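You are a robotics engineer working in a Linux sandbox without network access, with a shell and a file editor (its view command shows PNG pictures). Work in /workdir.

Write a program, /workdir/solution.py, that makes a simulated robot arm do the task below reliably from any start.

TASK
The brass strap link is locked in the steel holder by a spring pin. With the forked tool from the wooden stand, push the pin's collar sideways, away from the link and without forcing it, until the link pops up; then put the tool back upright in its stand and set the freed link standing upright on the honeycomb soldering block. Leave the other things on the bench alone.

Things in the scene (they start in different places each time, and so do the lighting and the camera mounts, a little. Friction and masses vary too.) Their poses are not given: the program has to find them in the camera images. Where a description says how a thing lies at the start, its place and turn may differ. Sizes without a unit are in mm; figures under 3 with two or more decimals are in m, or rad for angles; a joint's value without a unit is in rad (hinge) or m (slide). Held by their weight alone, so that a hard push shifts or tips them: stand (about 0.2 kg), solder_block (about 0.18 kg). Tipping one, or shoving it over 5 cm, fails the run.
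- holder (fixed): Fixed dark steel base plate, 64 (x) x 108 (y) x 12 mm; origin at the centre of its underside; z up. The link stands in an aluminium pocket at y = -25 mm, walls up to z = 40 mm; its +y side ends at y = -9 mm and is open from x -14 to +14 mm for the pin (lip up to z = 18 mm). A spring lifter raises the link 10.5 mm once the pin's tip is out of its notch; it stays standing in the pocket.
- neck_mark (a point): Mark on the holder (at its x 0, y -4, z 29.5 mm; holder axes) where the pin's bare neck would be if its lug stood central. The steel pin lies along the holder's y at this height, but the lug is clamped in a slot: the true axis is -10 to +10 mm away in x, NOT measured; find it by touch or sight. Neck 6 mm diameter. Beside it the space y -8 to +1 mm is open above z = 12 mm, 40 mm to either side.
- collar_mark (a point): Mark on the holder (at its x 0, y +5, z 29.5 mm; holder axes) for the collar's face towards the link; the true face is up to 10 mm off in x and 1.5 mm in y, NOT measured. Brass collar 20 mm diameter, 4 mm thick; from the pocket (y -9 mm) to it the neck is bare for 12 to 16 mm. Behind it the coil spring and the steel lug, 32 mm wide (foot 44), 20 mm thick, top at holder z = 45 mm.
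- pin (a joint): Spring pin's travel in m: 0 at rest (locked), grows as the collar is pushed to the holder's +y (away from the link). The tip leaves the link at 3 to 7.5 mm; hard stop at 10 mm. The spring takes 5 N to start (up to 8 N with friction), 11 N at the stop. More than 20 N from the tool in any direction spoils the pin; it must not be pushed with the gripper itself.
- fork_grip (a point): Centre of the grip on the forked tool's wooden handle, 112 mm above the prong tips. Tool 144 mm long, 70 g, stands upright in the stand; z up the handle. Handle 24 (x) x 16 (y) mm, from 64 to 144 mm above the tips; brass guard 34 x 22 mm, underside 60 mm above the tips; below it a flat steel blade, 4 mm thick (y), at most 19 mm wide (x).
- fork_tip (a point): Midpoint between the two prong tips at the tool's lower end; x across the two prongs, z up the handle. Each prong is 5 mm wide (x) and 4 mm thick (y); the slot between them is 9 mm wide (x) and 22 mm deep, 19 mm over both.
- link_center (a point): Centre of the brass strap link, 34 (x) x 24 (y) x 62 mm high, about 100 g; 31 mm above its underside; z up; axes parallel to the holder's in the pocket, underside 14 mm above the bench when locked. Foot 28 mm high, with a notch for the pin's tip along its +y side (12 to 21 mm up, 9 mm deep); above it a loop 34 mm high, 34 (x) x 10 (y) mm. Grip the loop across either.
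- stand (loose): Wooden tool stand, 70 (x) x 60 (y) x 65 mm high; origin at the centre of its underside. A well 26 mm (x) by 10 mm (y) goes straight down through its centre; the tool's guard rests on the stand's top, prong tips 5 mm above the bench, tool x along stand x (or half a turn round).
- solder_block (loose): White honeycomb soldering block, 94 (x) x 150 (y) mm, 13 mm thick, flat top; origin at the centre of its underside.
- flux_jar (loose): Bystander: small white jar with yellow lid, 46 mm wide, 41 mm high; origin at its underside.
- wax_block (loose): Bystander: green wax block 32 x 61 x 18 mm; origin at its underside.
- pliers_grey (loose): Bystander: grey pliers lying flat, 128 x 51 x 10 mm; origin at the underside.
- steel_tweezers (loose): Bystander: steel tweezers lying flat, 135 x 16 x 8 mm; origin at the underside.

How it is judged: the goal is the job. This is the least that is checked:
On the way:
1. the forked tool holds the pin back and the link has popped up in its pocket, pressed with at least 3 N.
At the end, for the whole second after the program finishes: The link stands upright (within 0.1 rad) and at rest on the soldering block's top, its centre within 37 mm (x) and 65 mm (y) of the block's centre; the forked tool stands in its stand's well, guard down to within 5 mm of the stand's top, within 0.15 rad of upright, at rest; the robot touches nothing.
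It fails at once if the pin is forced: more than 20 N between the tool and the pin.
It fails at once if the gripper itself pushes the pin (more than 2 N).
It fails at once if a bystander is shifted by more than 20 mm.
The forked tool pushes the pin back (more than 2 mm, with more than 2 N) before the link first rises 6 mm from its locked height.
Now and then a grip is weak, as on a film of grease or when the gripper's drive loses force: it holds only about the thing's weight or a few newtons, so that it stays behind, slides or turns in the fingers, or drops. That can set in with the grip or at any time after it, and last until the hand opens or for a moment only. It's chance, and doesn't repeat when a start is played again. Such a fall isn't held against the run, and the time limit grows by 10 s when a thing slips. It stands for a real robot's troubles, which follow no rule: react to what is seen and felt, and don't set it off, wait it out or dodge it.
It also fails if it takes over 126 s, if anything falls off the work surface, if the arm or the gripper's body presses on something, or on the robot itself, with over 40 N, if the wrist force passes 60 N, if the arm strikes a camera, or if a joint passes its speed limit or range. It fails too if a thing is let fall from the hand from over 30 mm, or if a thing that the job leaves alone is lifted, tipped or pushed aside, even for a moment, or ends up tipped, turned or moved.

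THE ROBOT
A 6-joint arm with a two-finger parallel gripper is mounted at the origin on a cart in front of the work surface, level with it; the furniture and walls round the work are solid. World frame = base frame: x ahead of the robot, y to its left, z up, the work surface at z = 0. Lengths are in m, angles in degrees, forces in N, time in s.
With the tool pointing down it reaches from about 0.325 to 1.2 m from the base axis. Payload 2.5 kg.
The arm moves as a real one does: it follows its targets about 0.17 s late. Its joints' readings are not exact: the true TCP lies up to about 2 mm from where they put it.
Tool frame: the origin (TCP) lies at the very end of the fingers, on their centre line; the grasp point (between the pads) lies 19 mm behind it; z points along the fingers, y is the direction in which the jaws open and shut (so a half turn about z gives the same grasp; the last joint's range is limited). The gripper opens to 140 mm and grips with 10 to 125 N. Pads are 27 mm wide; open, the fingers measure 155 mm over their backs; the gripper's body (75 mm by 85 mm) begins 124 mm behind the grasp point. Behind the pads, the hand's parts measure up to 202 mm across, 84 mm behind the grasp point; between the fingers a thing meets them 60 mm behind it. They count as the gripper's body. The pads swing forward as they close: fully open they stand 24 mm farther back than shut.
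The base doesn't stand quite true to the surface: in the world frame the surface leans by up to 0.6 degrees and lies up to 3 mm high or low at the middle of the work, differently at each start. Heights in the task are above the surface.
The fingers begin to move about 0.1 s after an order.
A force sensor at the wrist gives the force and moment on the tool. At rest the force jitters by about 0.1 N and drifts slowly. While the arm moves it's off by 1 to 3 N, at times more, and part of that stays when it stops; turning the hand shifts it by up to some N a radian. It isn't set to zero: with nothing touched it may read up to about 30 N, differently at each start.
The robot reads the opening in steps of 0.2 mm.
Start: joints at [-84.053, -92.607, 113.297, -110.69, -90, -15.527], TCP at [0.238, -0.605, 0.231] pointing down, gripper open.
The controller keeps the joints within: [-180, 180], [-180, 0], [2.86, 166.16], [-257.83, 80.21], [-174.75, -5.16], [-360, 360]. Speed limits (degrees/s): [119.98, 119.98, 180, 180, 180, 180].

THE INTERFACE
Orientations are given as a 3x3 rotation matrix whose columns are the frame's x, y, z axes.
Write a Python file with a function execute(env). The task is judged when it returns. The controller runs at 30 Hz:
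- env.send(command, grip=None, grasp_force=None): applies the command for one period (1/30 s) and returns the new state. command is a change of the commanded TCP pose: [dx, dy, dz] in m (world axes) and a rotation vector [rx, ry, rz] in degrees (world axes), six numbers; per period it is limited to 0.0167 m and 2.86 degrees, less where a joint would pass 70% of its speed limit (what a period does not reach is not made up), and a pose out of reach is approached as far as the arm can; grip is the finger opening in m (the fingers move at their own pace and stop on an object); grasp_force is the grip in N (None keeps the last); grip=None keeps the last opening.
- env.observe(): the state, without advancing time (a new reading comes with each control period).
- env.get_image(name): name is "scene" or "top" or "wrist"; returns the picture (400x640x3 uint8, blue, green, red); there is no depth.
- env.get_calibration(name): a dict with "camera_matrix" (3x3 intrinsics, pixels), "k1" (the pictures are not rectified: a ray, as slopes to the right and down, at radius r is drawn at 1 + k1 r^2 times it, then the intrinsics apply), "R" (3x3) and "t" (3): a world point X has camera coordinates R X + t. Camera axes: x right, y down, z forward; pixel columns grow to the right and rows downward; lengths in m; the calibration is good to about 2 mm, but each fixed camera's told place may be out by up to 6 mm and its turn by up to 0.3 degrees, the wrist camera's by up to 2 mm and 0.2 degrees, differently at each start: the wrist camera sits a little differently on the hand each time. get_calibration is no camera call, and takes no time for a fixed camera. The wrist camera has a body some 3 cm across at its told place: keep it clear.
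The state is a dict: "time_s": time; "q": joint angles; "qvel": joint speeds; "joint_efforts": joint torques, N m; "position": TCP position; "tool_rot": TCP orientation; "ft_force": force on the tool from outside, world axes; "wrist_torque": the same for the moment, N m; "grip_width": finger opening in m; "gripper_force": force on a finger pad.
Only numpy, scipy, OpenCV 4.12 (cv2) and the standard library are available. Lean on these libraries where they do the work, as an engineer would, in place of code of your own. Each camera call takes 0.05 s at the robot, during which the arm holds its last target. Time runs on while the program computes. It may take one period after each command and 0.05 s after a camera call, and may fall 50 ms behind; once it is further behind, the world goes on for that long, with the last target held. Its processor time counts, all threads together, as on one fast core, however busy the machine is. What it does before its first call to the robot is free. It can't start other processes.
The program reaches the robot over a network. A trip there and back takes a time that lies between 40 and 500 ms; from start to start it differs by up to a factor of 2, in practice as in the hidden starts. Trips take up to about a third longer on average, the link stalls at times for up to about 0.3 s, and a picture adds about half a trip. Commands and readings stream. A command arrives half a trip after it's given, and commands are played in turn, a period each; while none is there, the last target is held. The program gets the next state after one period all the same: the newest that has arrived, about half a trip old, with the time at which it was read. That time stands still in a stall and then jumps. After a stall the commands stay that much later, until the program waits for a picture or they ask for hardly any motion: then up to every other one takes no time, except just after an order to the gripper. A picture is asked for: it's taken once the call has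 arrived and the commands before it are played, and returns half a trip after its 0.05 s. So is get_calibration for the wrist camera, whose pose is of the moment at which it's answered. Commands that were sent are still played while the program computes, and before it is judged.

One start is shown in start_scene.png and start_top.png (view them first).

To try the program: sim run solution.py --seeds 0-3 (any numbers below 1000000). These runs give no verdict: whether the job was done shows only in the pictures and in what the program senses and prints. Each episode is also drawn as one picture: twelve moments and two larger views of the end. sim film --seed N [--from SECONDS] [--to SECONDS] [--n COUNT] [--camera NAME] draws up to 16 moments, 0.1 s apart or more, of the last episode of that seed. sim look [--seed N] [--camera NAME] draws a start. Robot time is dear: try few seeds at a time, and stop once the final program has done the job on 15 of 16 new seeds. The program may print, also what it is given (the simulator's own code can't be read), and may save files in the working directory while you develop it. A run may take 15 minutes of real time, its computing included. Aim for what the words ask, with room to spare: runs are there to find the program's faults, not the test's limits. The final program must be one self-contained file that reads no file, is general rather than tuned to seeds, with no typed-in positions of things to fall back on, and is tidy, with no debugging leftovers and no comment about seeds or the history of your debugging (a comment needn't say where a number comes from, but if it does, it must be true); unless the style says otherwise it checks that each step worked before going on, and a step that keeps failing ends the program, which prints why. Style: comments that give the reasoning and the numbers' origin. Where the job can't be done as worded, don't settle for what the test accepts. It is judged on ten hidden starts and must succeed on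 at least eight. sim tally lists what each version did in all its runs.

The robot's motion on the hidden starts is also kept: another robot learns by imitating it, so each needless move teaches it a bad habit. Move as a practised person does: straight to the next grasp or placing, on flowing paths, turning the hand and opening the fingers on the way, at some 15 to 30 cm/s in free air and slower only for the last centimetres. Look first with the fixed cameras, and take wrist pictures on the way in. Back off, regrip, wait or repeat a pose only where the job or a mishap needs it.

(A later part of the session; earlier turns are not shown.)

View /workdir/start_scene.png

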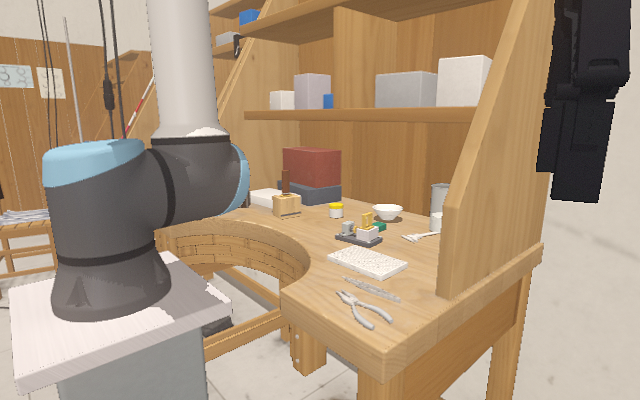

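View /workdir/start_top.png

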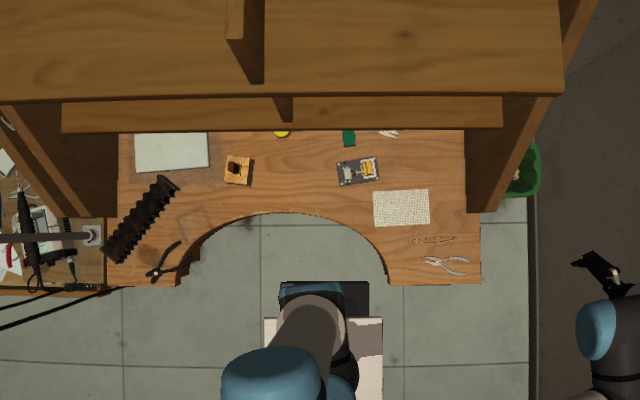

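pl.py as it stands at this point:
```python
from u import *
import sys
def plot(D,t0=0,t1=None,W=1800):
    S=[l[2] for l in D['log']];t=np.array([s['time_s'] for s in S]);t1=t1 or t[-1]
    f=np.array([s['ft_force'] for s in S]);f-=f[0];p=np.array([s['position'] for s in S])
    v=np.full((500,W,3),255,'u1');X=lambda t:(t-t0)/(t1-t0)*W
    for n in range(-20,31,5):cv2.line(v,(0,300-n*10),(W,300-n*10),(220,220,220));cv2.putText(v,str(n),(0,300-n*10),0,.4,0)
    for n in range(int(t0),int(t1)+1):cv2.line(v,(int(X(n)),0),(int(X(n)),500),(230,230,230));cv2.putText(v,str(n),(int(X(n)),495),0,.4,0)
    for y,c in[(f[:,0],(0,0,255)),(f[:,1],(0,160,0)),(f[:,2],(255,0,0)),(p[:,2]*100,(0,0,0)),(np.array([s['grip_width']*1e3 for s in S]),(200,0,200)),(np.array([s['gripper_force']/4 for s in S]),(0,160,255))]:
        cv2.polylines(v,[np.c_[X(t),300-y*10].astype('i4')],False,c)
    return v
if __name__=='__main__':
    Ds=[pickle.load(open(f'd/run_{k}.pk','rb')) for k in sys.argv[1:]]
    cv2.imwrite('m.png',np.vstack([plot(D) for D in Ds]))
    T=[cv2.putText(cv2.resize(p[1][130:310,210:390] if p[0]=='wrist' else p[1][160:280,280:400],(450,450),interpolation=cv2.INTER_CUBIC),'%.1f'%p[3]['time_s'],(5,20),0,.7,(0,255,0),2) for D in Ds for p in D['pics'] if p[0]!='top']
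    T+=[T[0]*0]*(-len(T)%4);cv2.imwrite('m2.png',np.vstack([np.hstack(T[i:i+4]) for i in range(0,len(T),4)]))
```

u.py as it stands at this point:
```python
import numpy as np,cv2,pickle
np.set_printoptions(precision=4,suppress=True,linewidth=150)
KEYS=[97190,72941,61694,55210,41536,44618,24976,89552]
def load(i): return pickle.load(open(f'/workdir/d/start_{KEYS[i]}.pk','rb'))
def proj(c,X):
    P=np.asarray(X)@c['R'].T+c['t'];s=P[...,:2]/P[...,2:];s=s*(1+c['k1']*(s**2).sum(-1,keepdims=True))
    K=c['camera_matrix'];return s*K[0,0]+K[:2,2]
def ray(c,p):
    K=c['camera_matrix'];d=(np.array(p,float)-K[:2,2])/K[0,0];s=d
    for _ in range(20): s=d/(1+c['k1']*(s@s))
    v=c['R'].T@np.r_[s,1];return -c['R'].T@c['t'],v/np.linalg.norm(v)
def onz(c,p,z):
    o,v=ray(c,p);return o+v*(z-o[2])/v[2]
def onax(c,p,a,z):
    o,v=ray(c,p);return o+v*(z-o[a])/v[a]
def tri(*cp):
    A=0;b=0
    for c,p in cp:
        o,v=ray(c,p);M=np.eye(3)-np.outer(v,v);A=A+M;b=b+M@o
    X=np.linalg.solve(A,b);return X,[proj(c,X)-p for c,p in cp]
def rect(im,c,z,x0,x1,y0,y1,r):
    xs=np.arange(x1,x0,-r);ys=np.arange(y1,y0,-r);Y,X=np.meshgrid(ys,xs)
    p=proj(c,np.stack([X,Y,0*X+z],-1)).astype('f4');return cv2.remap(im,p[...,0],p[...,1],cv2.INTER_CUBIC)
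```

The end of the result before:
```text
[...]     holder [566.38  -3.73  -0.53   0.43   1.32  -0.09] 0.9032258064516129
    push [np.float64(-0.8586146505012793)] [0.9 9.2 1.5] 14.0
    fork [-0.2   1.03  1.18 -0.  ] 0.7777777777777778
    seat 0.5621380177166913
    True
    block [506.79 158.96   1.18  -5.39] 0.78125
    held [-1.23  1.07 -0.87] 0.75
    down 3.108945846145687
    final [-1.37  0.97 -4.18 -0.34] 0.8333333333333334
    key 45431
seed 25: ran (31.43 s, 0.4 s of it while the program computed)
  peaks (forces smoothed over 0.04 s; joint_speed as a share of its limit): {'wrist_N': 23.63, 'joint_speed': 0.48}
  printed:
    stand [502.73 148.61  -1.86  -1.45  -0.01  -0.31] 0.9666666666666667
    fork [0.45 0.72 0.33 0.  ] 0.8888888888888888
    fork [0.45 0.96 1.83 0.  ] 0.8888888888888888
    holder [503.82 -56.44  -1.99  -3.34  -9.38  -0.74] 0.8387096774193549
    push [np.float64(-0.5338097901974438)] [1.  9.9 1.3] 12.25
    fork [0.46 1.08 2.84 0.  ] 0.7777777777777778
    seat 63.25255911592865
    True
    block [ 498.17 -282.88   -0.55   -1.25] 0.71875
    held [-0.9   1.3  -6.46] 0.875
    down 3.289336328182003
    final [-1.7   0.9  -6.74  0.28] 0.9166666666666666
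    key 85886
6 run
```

```bash
cd /workdir; python3 pl.py 85886 45431
```

View /workdir/m.png

View /workdir/m2.png

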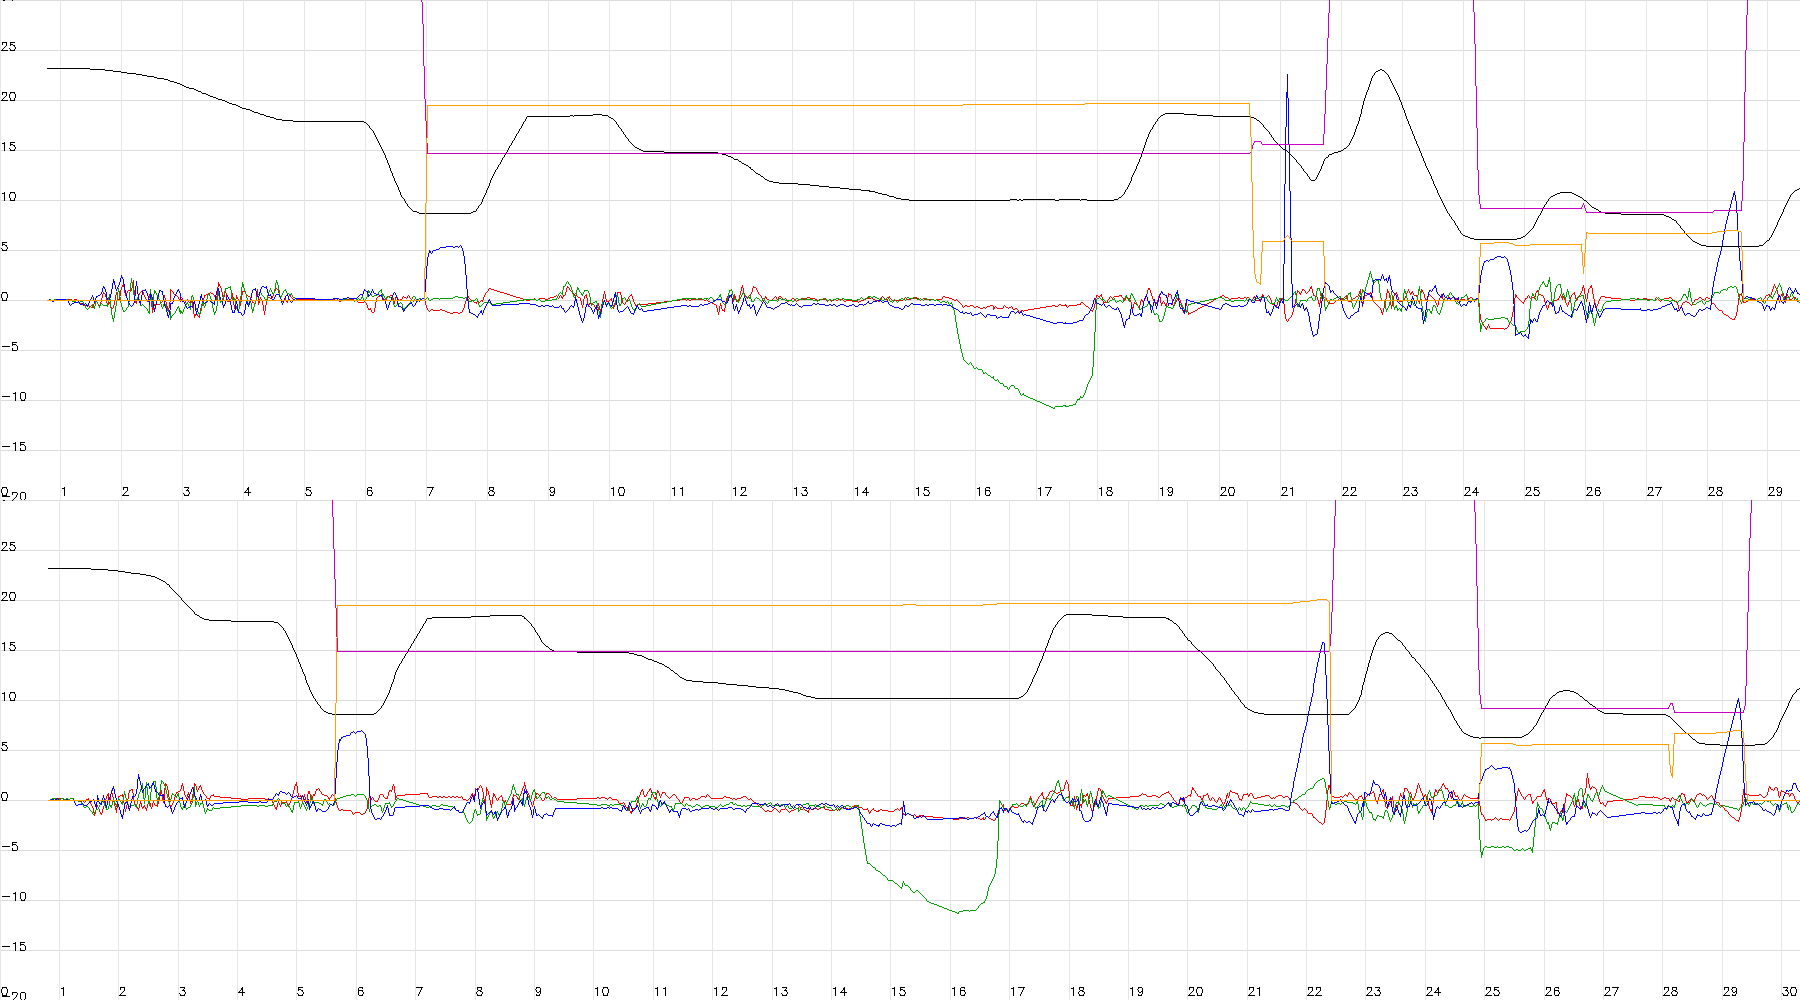

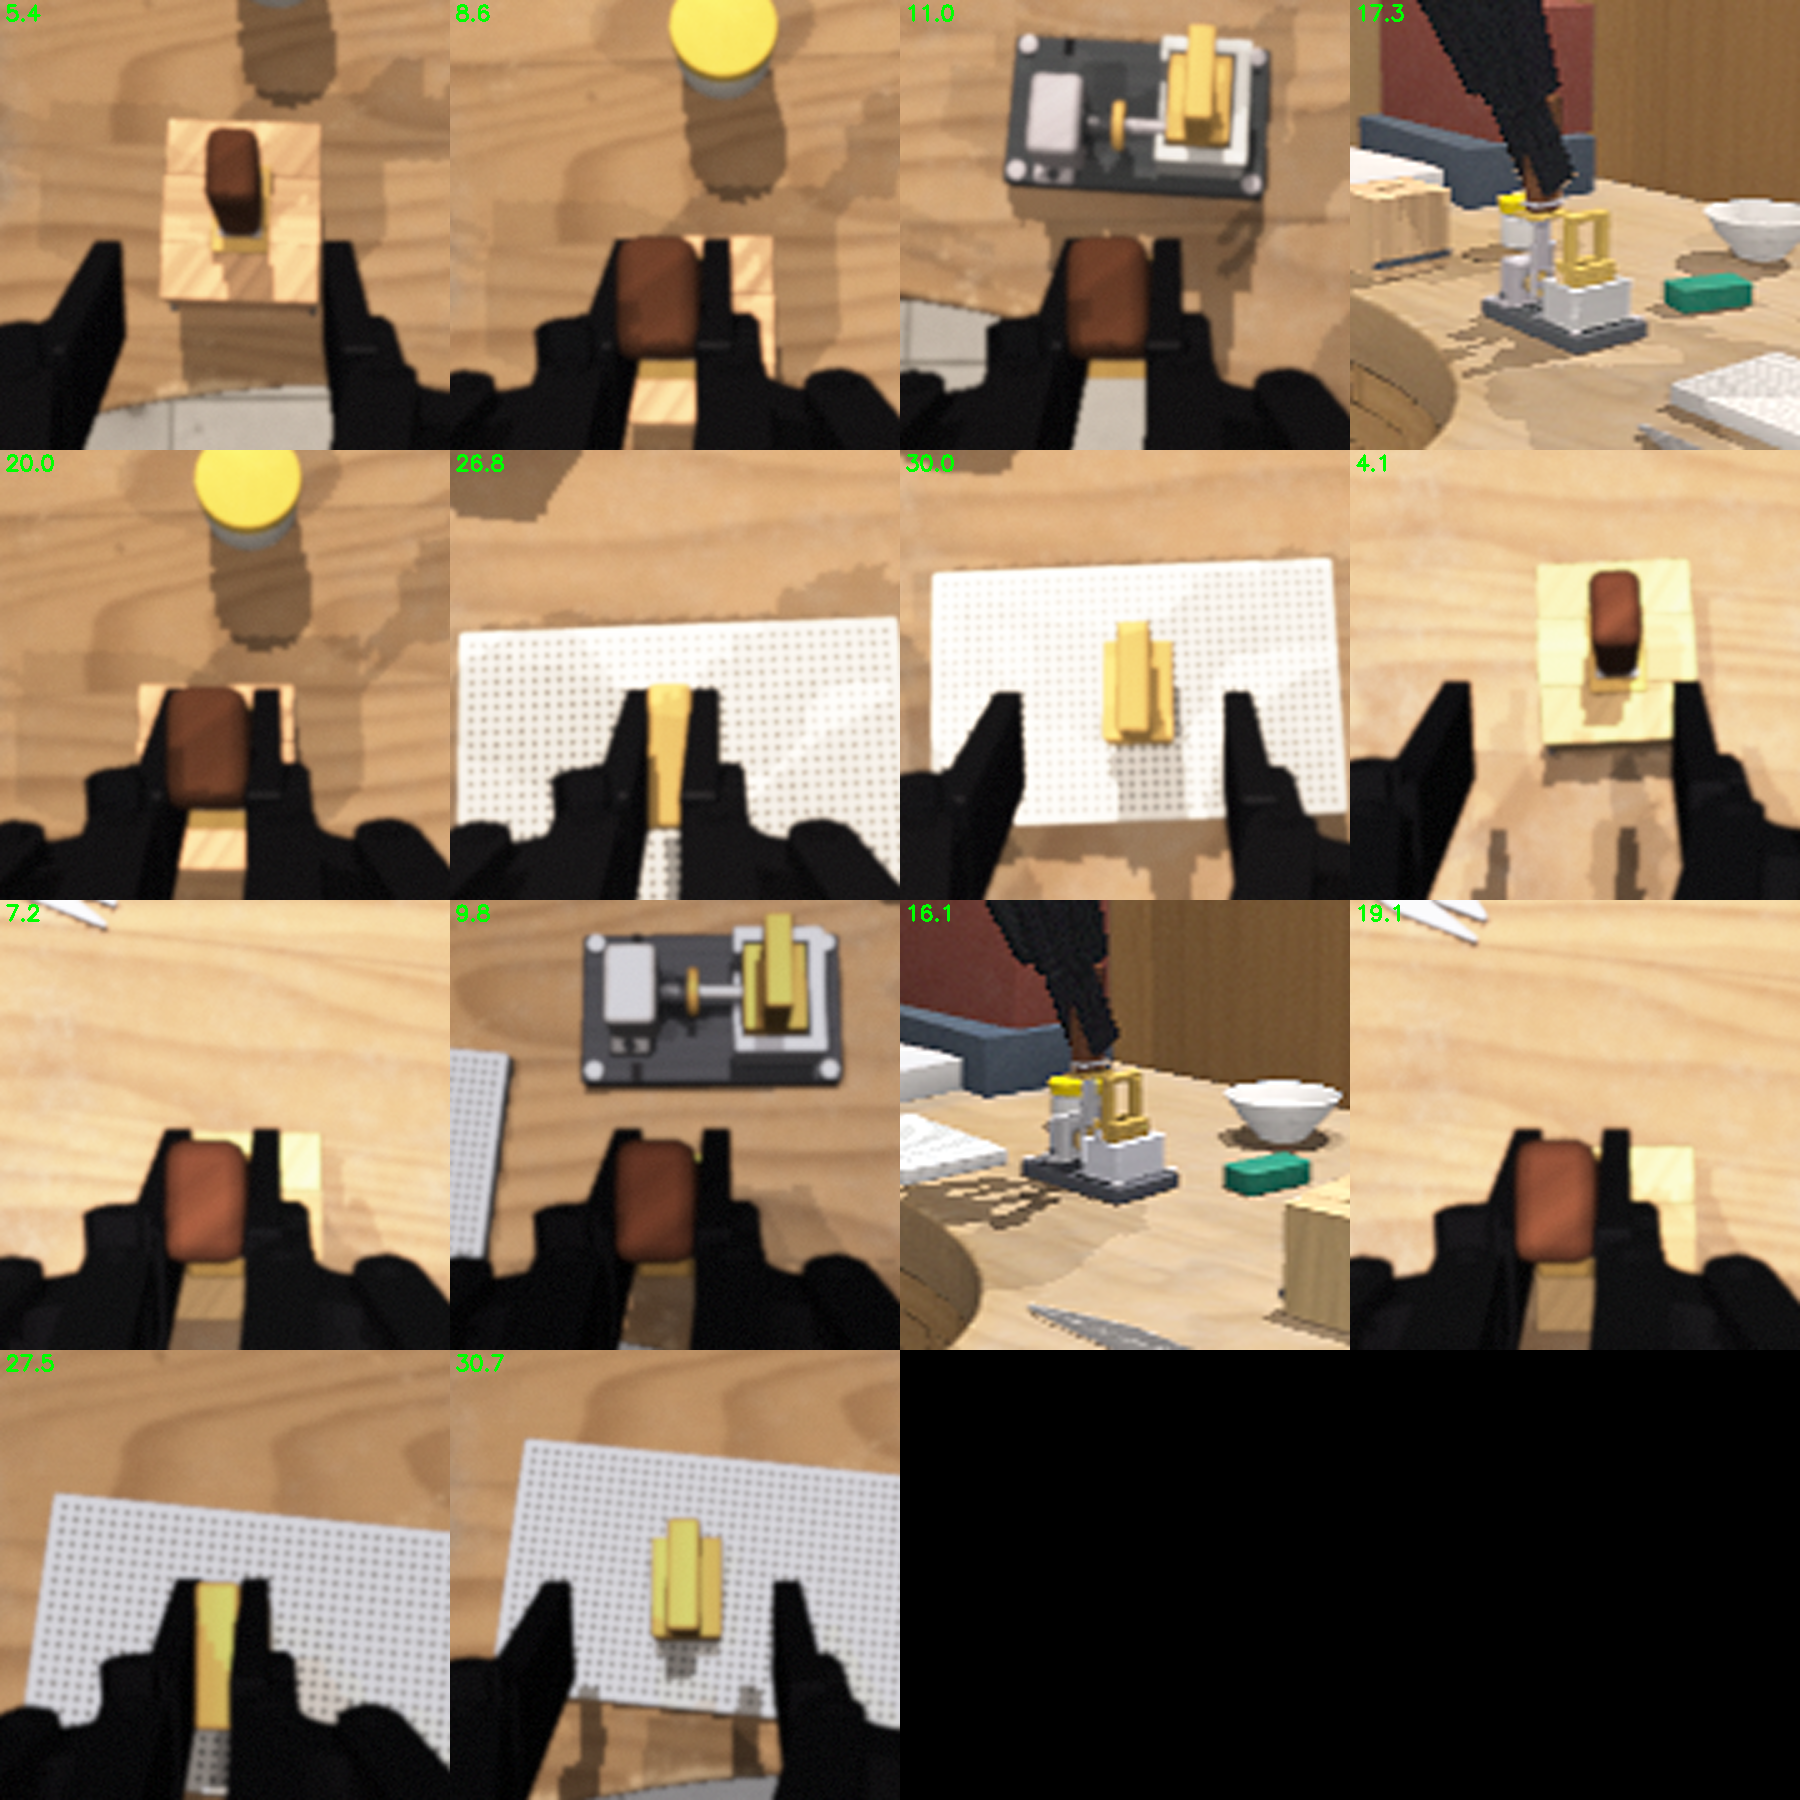

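```bash
cd /workdir; cat > an2.py <<'E'
from u import *
for k in (97190,72941,52967,15106,57035,64016,45431,85886):
    D=pickle.load(open(f'd/run_{k}.pk','rb'));o=[];last=0
    for c,kw,s in D['log']:
        if kw:o.append('[%.1f %s]'%(s['time_s'],list(kw.values())))
        if abs(s['gripper_force']-last)>3:last=s['gripper_force'];o.append('%.2f:%.0f/%.1f'%(s['time_s'],last,s['grip_width']*1e3))
    print(k,*o)
for c,kw,s in D['log']:
    if 6.8<s['time_s']<7.1 or 7.7<s['time_s']<8.7 or 19.5<s['time_s']<21.5: print('%.2f'%s['time_s'],(s['position']*1e3).round(1),(s['ft_force']-D['s0']['ft_force']).round(1),(s['wrist_torque']-D['s0']['wrist_torque']).round(2),round(s['gripper_force']))
E
python3 an2.py; sim film --seed 25 --from 20.3 --to 22.1 --n 9 --camera wrist
```

```text
97190 [0.9 [0.05]] [5.2 [0, 80]] 5.72:78/14.7 27.55:81/14.7 [28.2 [0.045]] 28.69:0/44.4 [32.5 [0, 40]] 33.20:42/8.2 [39.9 [0.045]] 40.33:0/10.5
72941 [0.9 [0.05]] [6.7 [0, 80]] 7.21:21/15.6 7.27:78/14.7 [28.9 [0.045]] 29.33:0/18.5 [33.1 [0, 40]] 33.59:42/8.2 [41.5 [0.045]] 41.62:45/8.2 42.09:22/9.2 42.12:0/16.3
52967 [0.9 [0.05, None]] [5.2 [0.0, 80]] 5.69:23/15.6 5.72:78/14.7 [18.5 [0.0, 20]] [21.0 [0.05, None]] 21.43:0/18.5 [23.1 [0.0, 20]] 23.58:16/9.2 23.79:23/9.2 [29.7 [0.05, None]] 30.30:0/46.0
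15106 [0.9 [0.05, None]] [5.4 [0.0, 80]] 5.97:22/15.6 5.98:78/14.7 [19.4 [0.0, 20]] 20.03:37/15.3 20.07:30/15.6 [22.1 [0.05, None]] 22.57:0/19.5 [24.1 [0.0, 20]] 24.76:16/9.2 24.79:23/9.2 [31.3 [0.05, None]] 31.76:0/15.1
57035 [0.8 [0.05, None]] [6.4 [0.0, 80]] 7.00:78/14.7 8.07:36/15.3 8.58:21/15.6 [19.5 [0.0, 20]] [21.9 [0.05, None]] 22.32:0/17.9 [23.9 [0.0, 20]] 24.48:23/9.2 [30.2 [0.05, None]] 30.68:0/13.1
64016 [0.9 [0.05, None]] [5.3 [0.0, 80]] 5.84:22/15.6 5.88:78/14.7 [18.6 [0.0, 20]] [21.1 [0.05, None]] 21.54:31/15.6 21.57:0/22.4 [23.0 [0.0, 20]] 23.58:15/9.2 23.68:23/9.2 [29.7 [0.05, None]] 30.14:5/9.8 30.20:0/23.1
45431 [0.8 [0.05, None]] [5.2 [0.0, 80]] 5.68:78/14.9 [19.2 [0.0, 20]] [21.8 [0.05, None]] 22.43:0/17.2 [24.2 [0.0, 20]] 24.94:22/9.2 28.13:12/9.6 28.20:27/8.7 [29.0 [0.05, None]] 29.39:10/9.6 29.43:0/16.7
85886 [0.8 [0.05, None]] [6.4 [0.0, 80]] 7.01:78/14.7 [20.0 [0.0, 20]] 20.53:61/14.9 20.55:34/15.3 20.58:11/15.8 20.62:7/15.8 20.71:23/15.6 [21.4 [0.05, None]] 21.75:0/19.7 [23.8 [0.0, 20]] 24.28:23/9.2 25.97:11/9.6 26.02:27/8.7 [28.2 [0.05, None]] 28.59:0/12.8
6.81 [509.5 148.1  88.2] [ 0.1  0.3 -0.5] [ 0.02  1.01 -0.01] 0
6.84 [509.8 148.1  87.4] [-0.2 -0.2  0. ] [ 0.02  1.01 -0.01] 0
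6.88 [510.1 148.1  86.8] [ 0.2  0.1 -0.2] [ 0.01  1.01 -0.  ] 0
6.89 [510.2 148.1  86.7] [0.1 0.2 0. ] [ 0.02  1.01 -0.01] 0
6.92 [510.4 148.1  86.4] [-0.1 -0.   0.1] [ 0.02  1.01 -0.  ] 0
6.96 [510.5 148.1  86.3] [ 0.1 -0.1  0.2] [ 0.01  1.01 -0.02] 0
7.01 [510.9 148.1  86.3] [-0.9  0.2  4. ] [0.05 0.66 0.03] 78
7.04 [510.9 148.1  86.3] [-1.2 -0.1  4.9] [-0.01  0.71  0.01] 78
7.04 [510.9 148.1  86.3] [-1.2 -0.1  4.9] [-0.01  0.71  0.01] 78
7.08 [511.  148.1  86.3] [-1.   0.   4.6] [-0.02  0.72 -0.  ] 78
7.78 [510.5 148.1  88.6] [-0.3 -0.  -1.5] [ 0.02  1.18 -0.01] 78
7.81 [510.5 148.1  89.9] [-0.3  0.1 -1.6] [ 0.02  1.18 -0.02] 78
7.83 [510.5 148.1  91.5] [-0.   0.  -1.8] [ 0.01  1.18 -0.01] 78
7.87 [510.5 148.1  94.3] [-0.3 -0.7 -1.4] [ 0.02  1.18 -0.01] 78
7.89 [510.5 148.1  96.8] [-0.1 -0.6 -1.1] [ 0.02  1.17 -0.  ] 78
7.89 [510.5 148.1  96.8] [-0.1 -0.6 -1.1] [ 0.02  1.17 -0.  ] 78
7.92 [510.6 148.1  99.6] [-0.1 -0.5 -1.5] [0.02 1.16 0.  ] 78
7.95 [510.7 148.1 103.8] [ 0.4 -0.3 -0.9] [ 0.02  1.16 -0.01] 78
8.03 [510.8 148.1 115.7] [ 1.2 -0.3  0. ] [ 0.03  1.13 -0.01] 78
8.08 [510.9 148.1 123.5] [ 1.1 -0.5 -0.6] [0.01 1.12 0.  ] 78
8.65 [510.8 148.1 183. ] [-0.1  0.  -0.3] [0.02 1.11 0.  ] 78
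20.02 [510.2 146.5 183.8] [ 0.3  0.2 -0.9] [0.06 1.11 0.01] 78
20.07 [510.2 147.  183.7] [ 0.5  0.2 -0.5] [0.04 1.1  0.  ] 78
20.11 [510.2 147.2 183.8] [ 0.3 -0.1 -0.4] [0.03 1.11 0.  ] 78
20.14 [510.2 147.3 183.8] [ 0.2 -0.1 -0.5] [ 0.03  1.11 -0.01] 78
20.18 [510.2 147.4 183.8] [ 0.1 -0.1 -0.5] [0.02 1.11 0.  ] 78
20.21 [510.2 147.4 183.8] [ 0.2 -0.1 -0.7] [ 0.02  1.12 -0.  ] 78
20.24 [510.2 147.4 183.8] [ 0.2 -0.1 -0.6] [ 0.03  1.12 -0.  ] 78
20.27 [510.2 147.5 183.8] [ 0.2 -0.1 -0.7] [ 0.03  1.12 -0.  ] 78
20.31 [510.2 147.5 183.8] [ 0.2 -0.1 -0.6] [0.02 1.12 0.  ] 78
20.34 [510.2 147.5 183.8] [ 0.1 -0.1 -0.6] [ 0.02  1.11 -0.  ] 78
20.38 [510.2 147.5 183.8] [ 0.1 -0.1 -0.7] [0.02 1.11 0.  ] 78
20.42 [510.2 147.5 183.7] [ 0.2 -0.2 -0.6] [0.02 1.11 0.  ] 78
20.45 [510.3 147.5 183.7] [ 0.2 -0.  -0.5] [ 0.02  1.1  -0.01] 78
20.47 [510.3 147.5 183.6] [ 0.3 -0.1 -0.4] [ 0.02  1.11 -0.01] 78
20.50 [510.3 147.5 183.3] [0.2 0.1 0. ] [ 0.03  1.11 -0.01] 78
20.53 [510.3 147.5 182.9] [-0.  -0.1 -0.1] [ 0.02  1.11 -0.  ] 61
20.55 [510.3 147.5 182.6] [ 0.1 -0.1 -0.2] [0.02 1.09 0.  ] 34
20.58 [510.4 147.5 181.8] [ 0.3  0.  -0.2] [ 0.01  1.08 -0.  ] 11
20.62 [510.4 147.5 180.5] [-0.   0.1  0.4] [ 0.01  1.06 -0.01] 7
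20.68 [510.4 147.5 177.5] [ 0.   0.2 -0.2] [ 0.02  1.06 -0.01] 6
20.71 [510.4 147.5 175.3] [0.5 0.3 0.3] [ 0.01  1.04 -0.01] 23
20.74 [510.4 147.4 172.8] [0.3 0.2 0.1] [ 0.02  1.08 -0.01] 23
20.77 [510.4 147.4 170.2] [ 0.2  0.2 -1.3] [ 0.01  1.1  -0.01] 23
20.80 [510.4 147.4 168.2] [ 0.5 -0.2 -1.2] [ 0.03  1.09 -0.  ] 23
20.83 [510.4 147.4 165.5] [ 0.2 -0.4 -1.6] [ 0.02  1.12 -0.  ] 23
20.87 [510.3 147.4 162.9] [-0.4 -0.4 -1.1] [ 0.02  1.13 -0.01] 23
20.91 [510.3 147.4 159.8] [-0.5 -0.4 -0.5] [ 0.01  1.13 -0.01] 23
20.94 [510.3 147.4 157.4] [-0.6  0.2 -0.8] [ 0.01  1.14 -0.02] 23
20.97 [510.3 147.4 155.8] [-0.1 -0.2 -0.9] [ 0.01  1.13 -0.01] 23
20.98 [510.3 147.4 154.7] [-0.3  0.1 -0.5] [ 0.02  1.12 -0.01] 23
21.02 [510.2 147.4 152.7] [ 0.1  0.  -0. ] [ 0.02  1.13 -0.01] 23
21.05 [510.3 147.4 150.8] [ 0.1 -0.  -0.4] [ 0.01  1.13 -0.02] 23
21.05 [510.3 147.4 150.8] [ 0.1 -0.  -0.4] [ 0.01  1.13 -0.02] 23
21.08 [510.4 147.4 149.2] [-1.8 -0.1 15.6] [-0.03 -0.46 -0.  ] 25
21.12 [511.2 147.3 148.4] [-2.2 -0.1 22.5] [-0.04 -1.17  0.  ] 26
21.21 [511.5 147.3 143.7] [-1.5  0.4 -0.8] [ 0.03  1.18 -0.01] 23
21.25 [510.7 147.4 140.2] [-0.2  0.8 -0.6] [ 0.02  1.07 -0.  ] 23
21.28 [510.5 147.4 137.7] [ 1.  -0.6 -0.4] [ 0.02  0.86 -0.01] 23
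21.30 [510.5 147.4 136.5] [ 0.8 -0.6 -0.5] [ 0.01  0.82 -0.02] 23
21.33 [510.5 147.4 134.1] [ 0.5 -0.1 -0.8] [ 0.02  0.89 -0.01] 23
21.37 [510.5 147.3 131.5] [ 1.1 -0.1 -0.4] [ 0.01  0.91 -0.01] 23
21.40 [510.4 147.4 128.8] [ 0.9 -0.  -1. ] [ 0.01  0.93 -0.  ] 23
21.43 [510.4 147.4 126.1] [ 0.7 -0.2 -0.8] [0.01 0.95 0.  ] 23
21.47 [510.4 147.4 123.2] [ 0.9  0.1 -1.4] [ 0.02  0.95 -0.  ] 23
picture: /workdir/pics/part_0_25.png
```

View /workdir/pics/part_0_25.png

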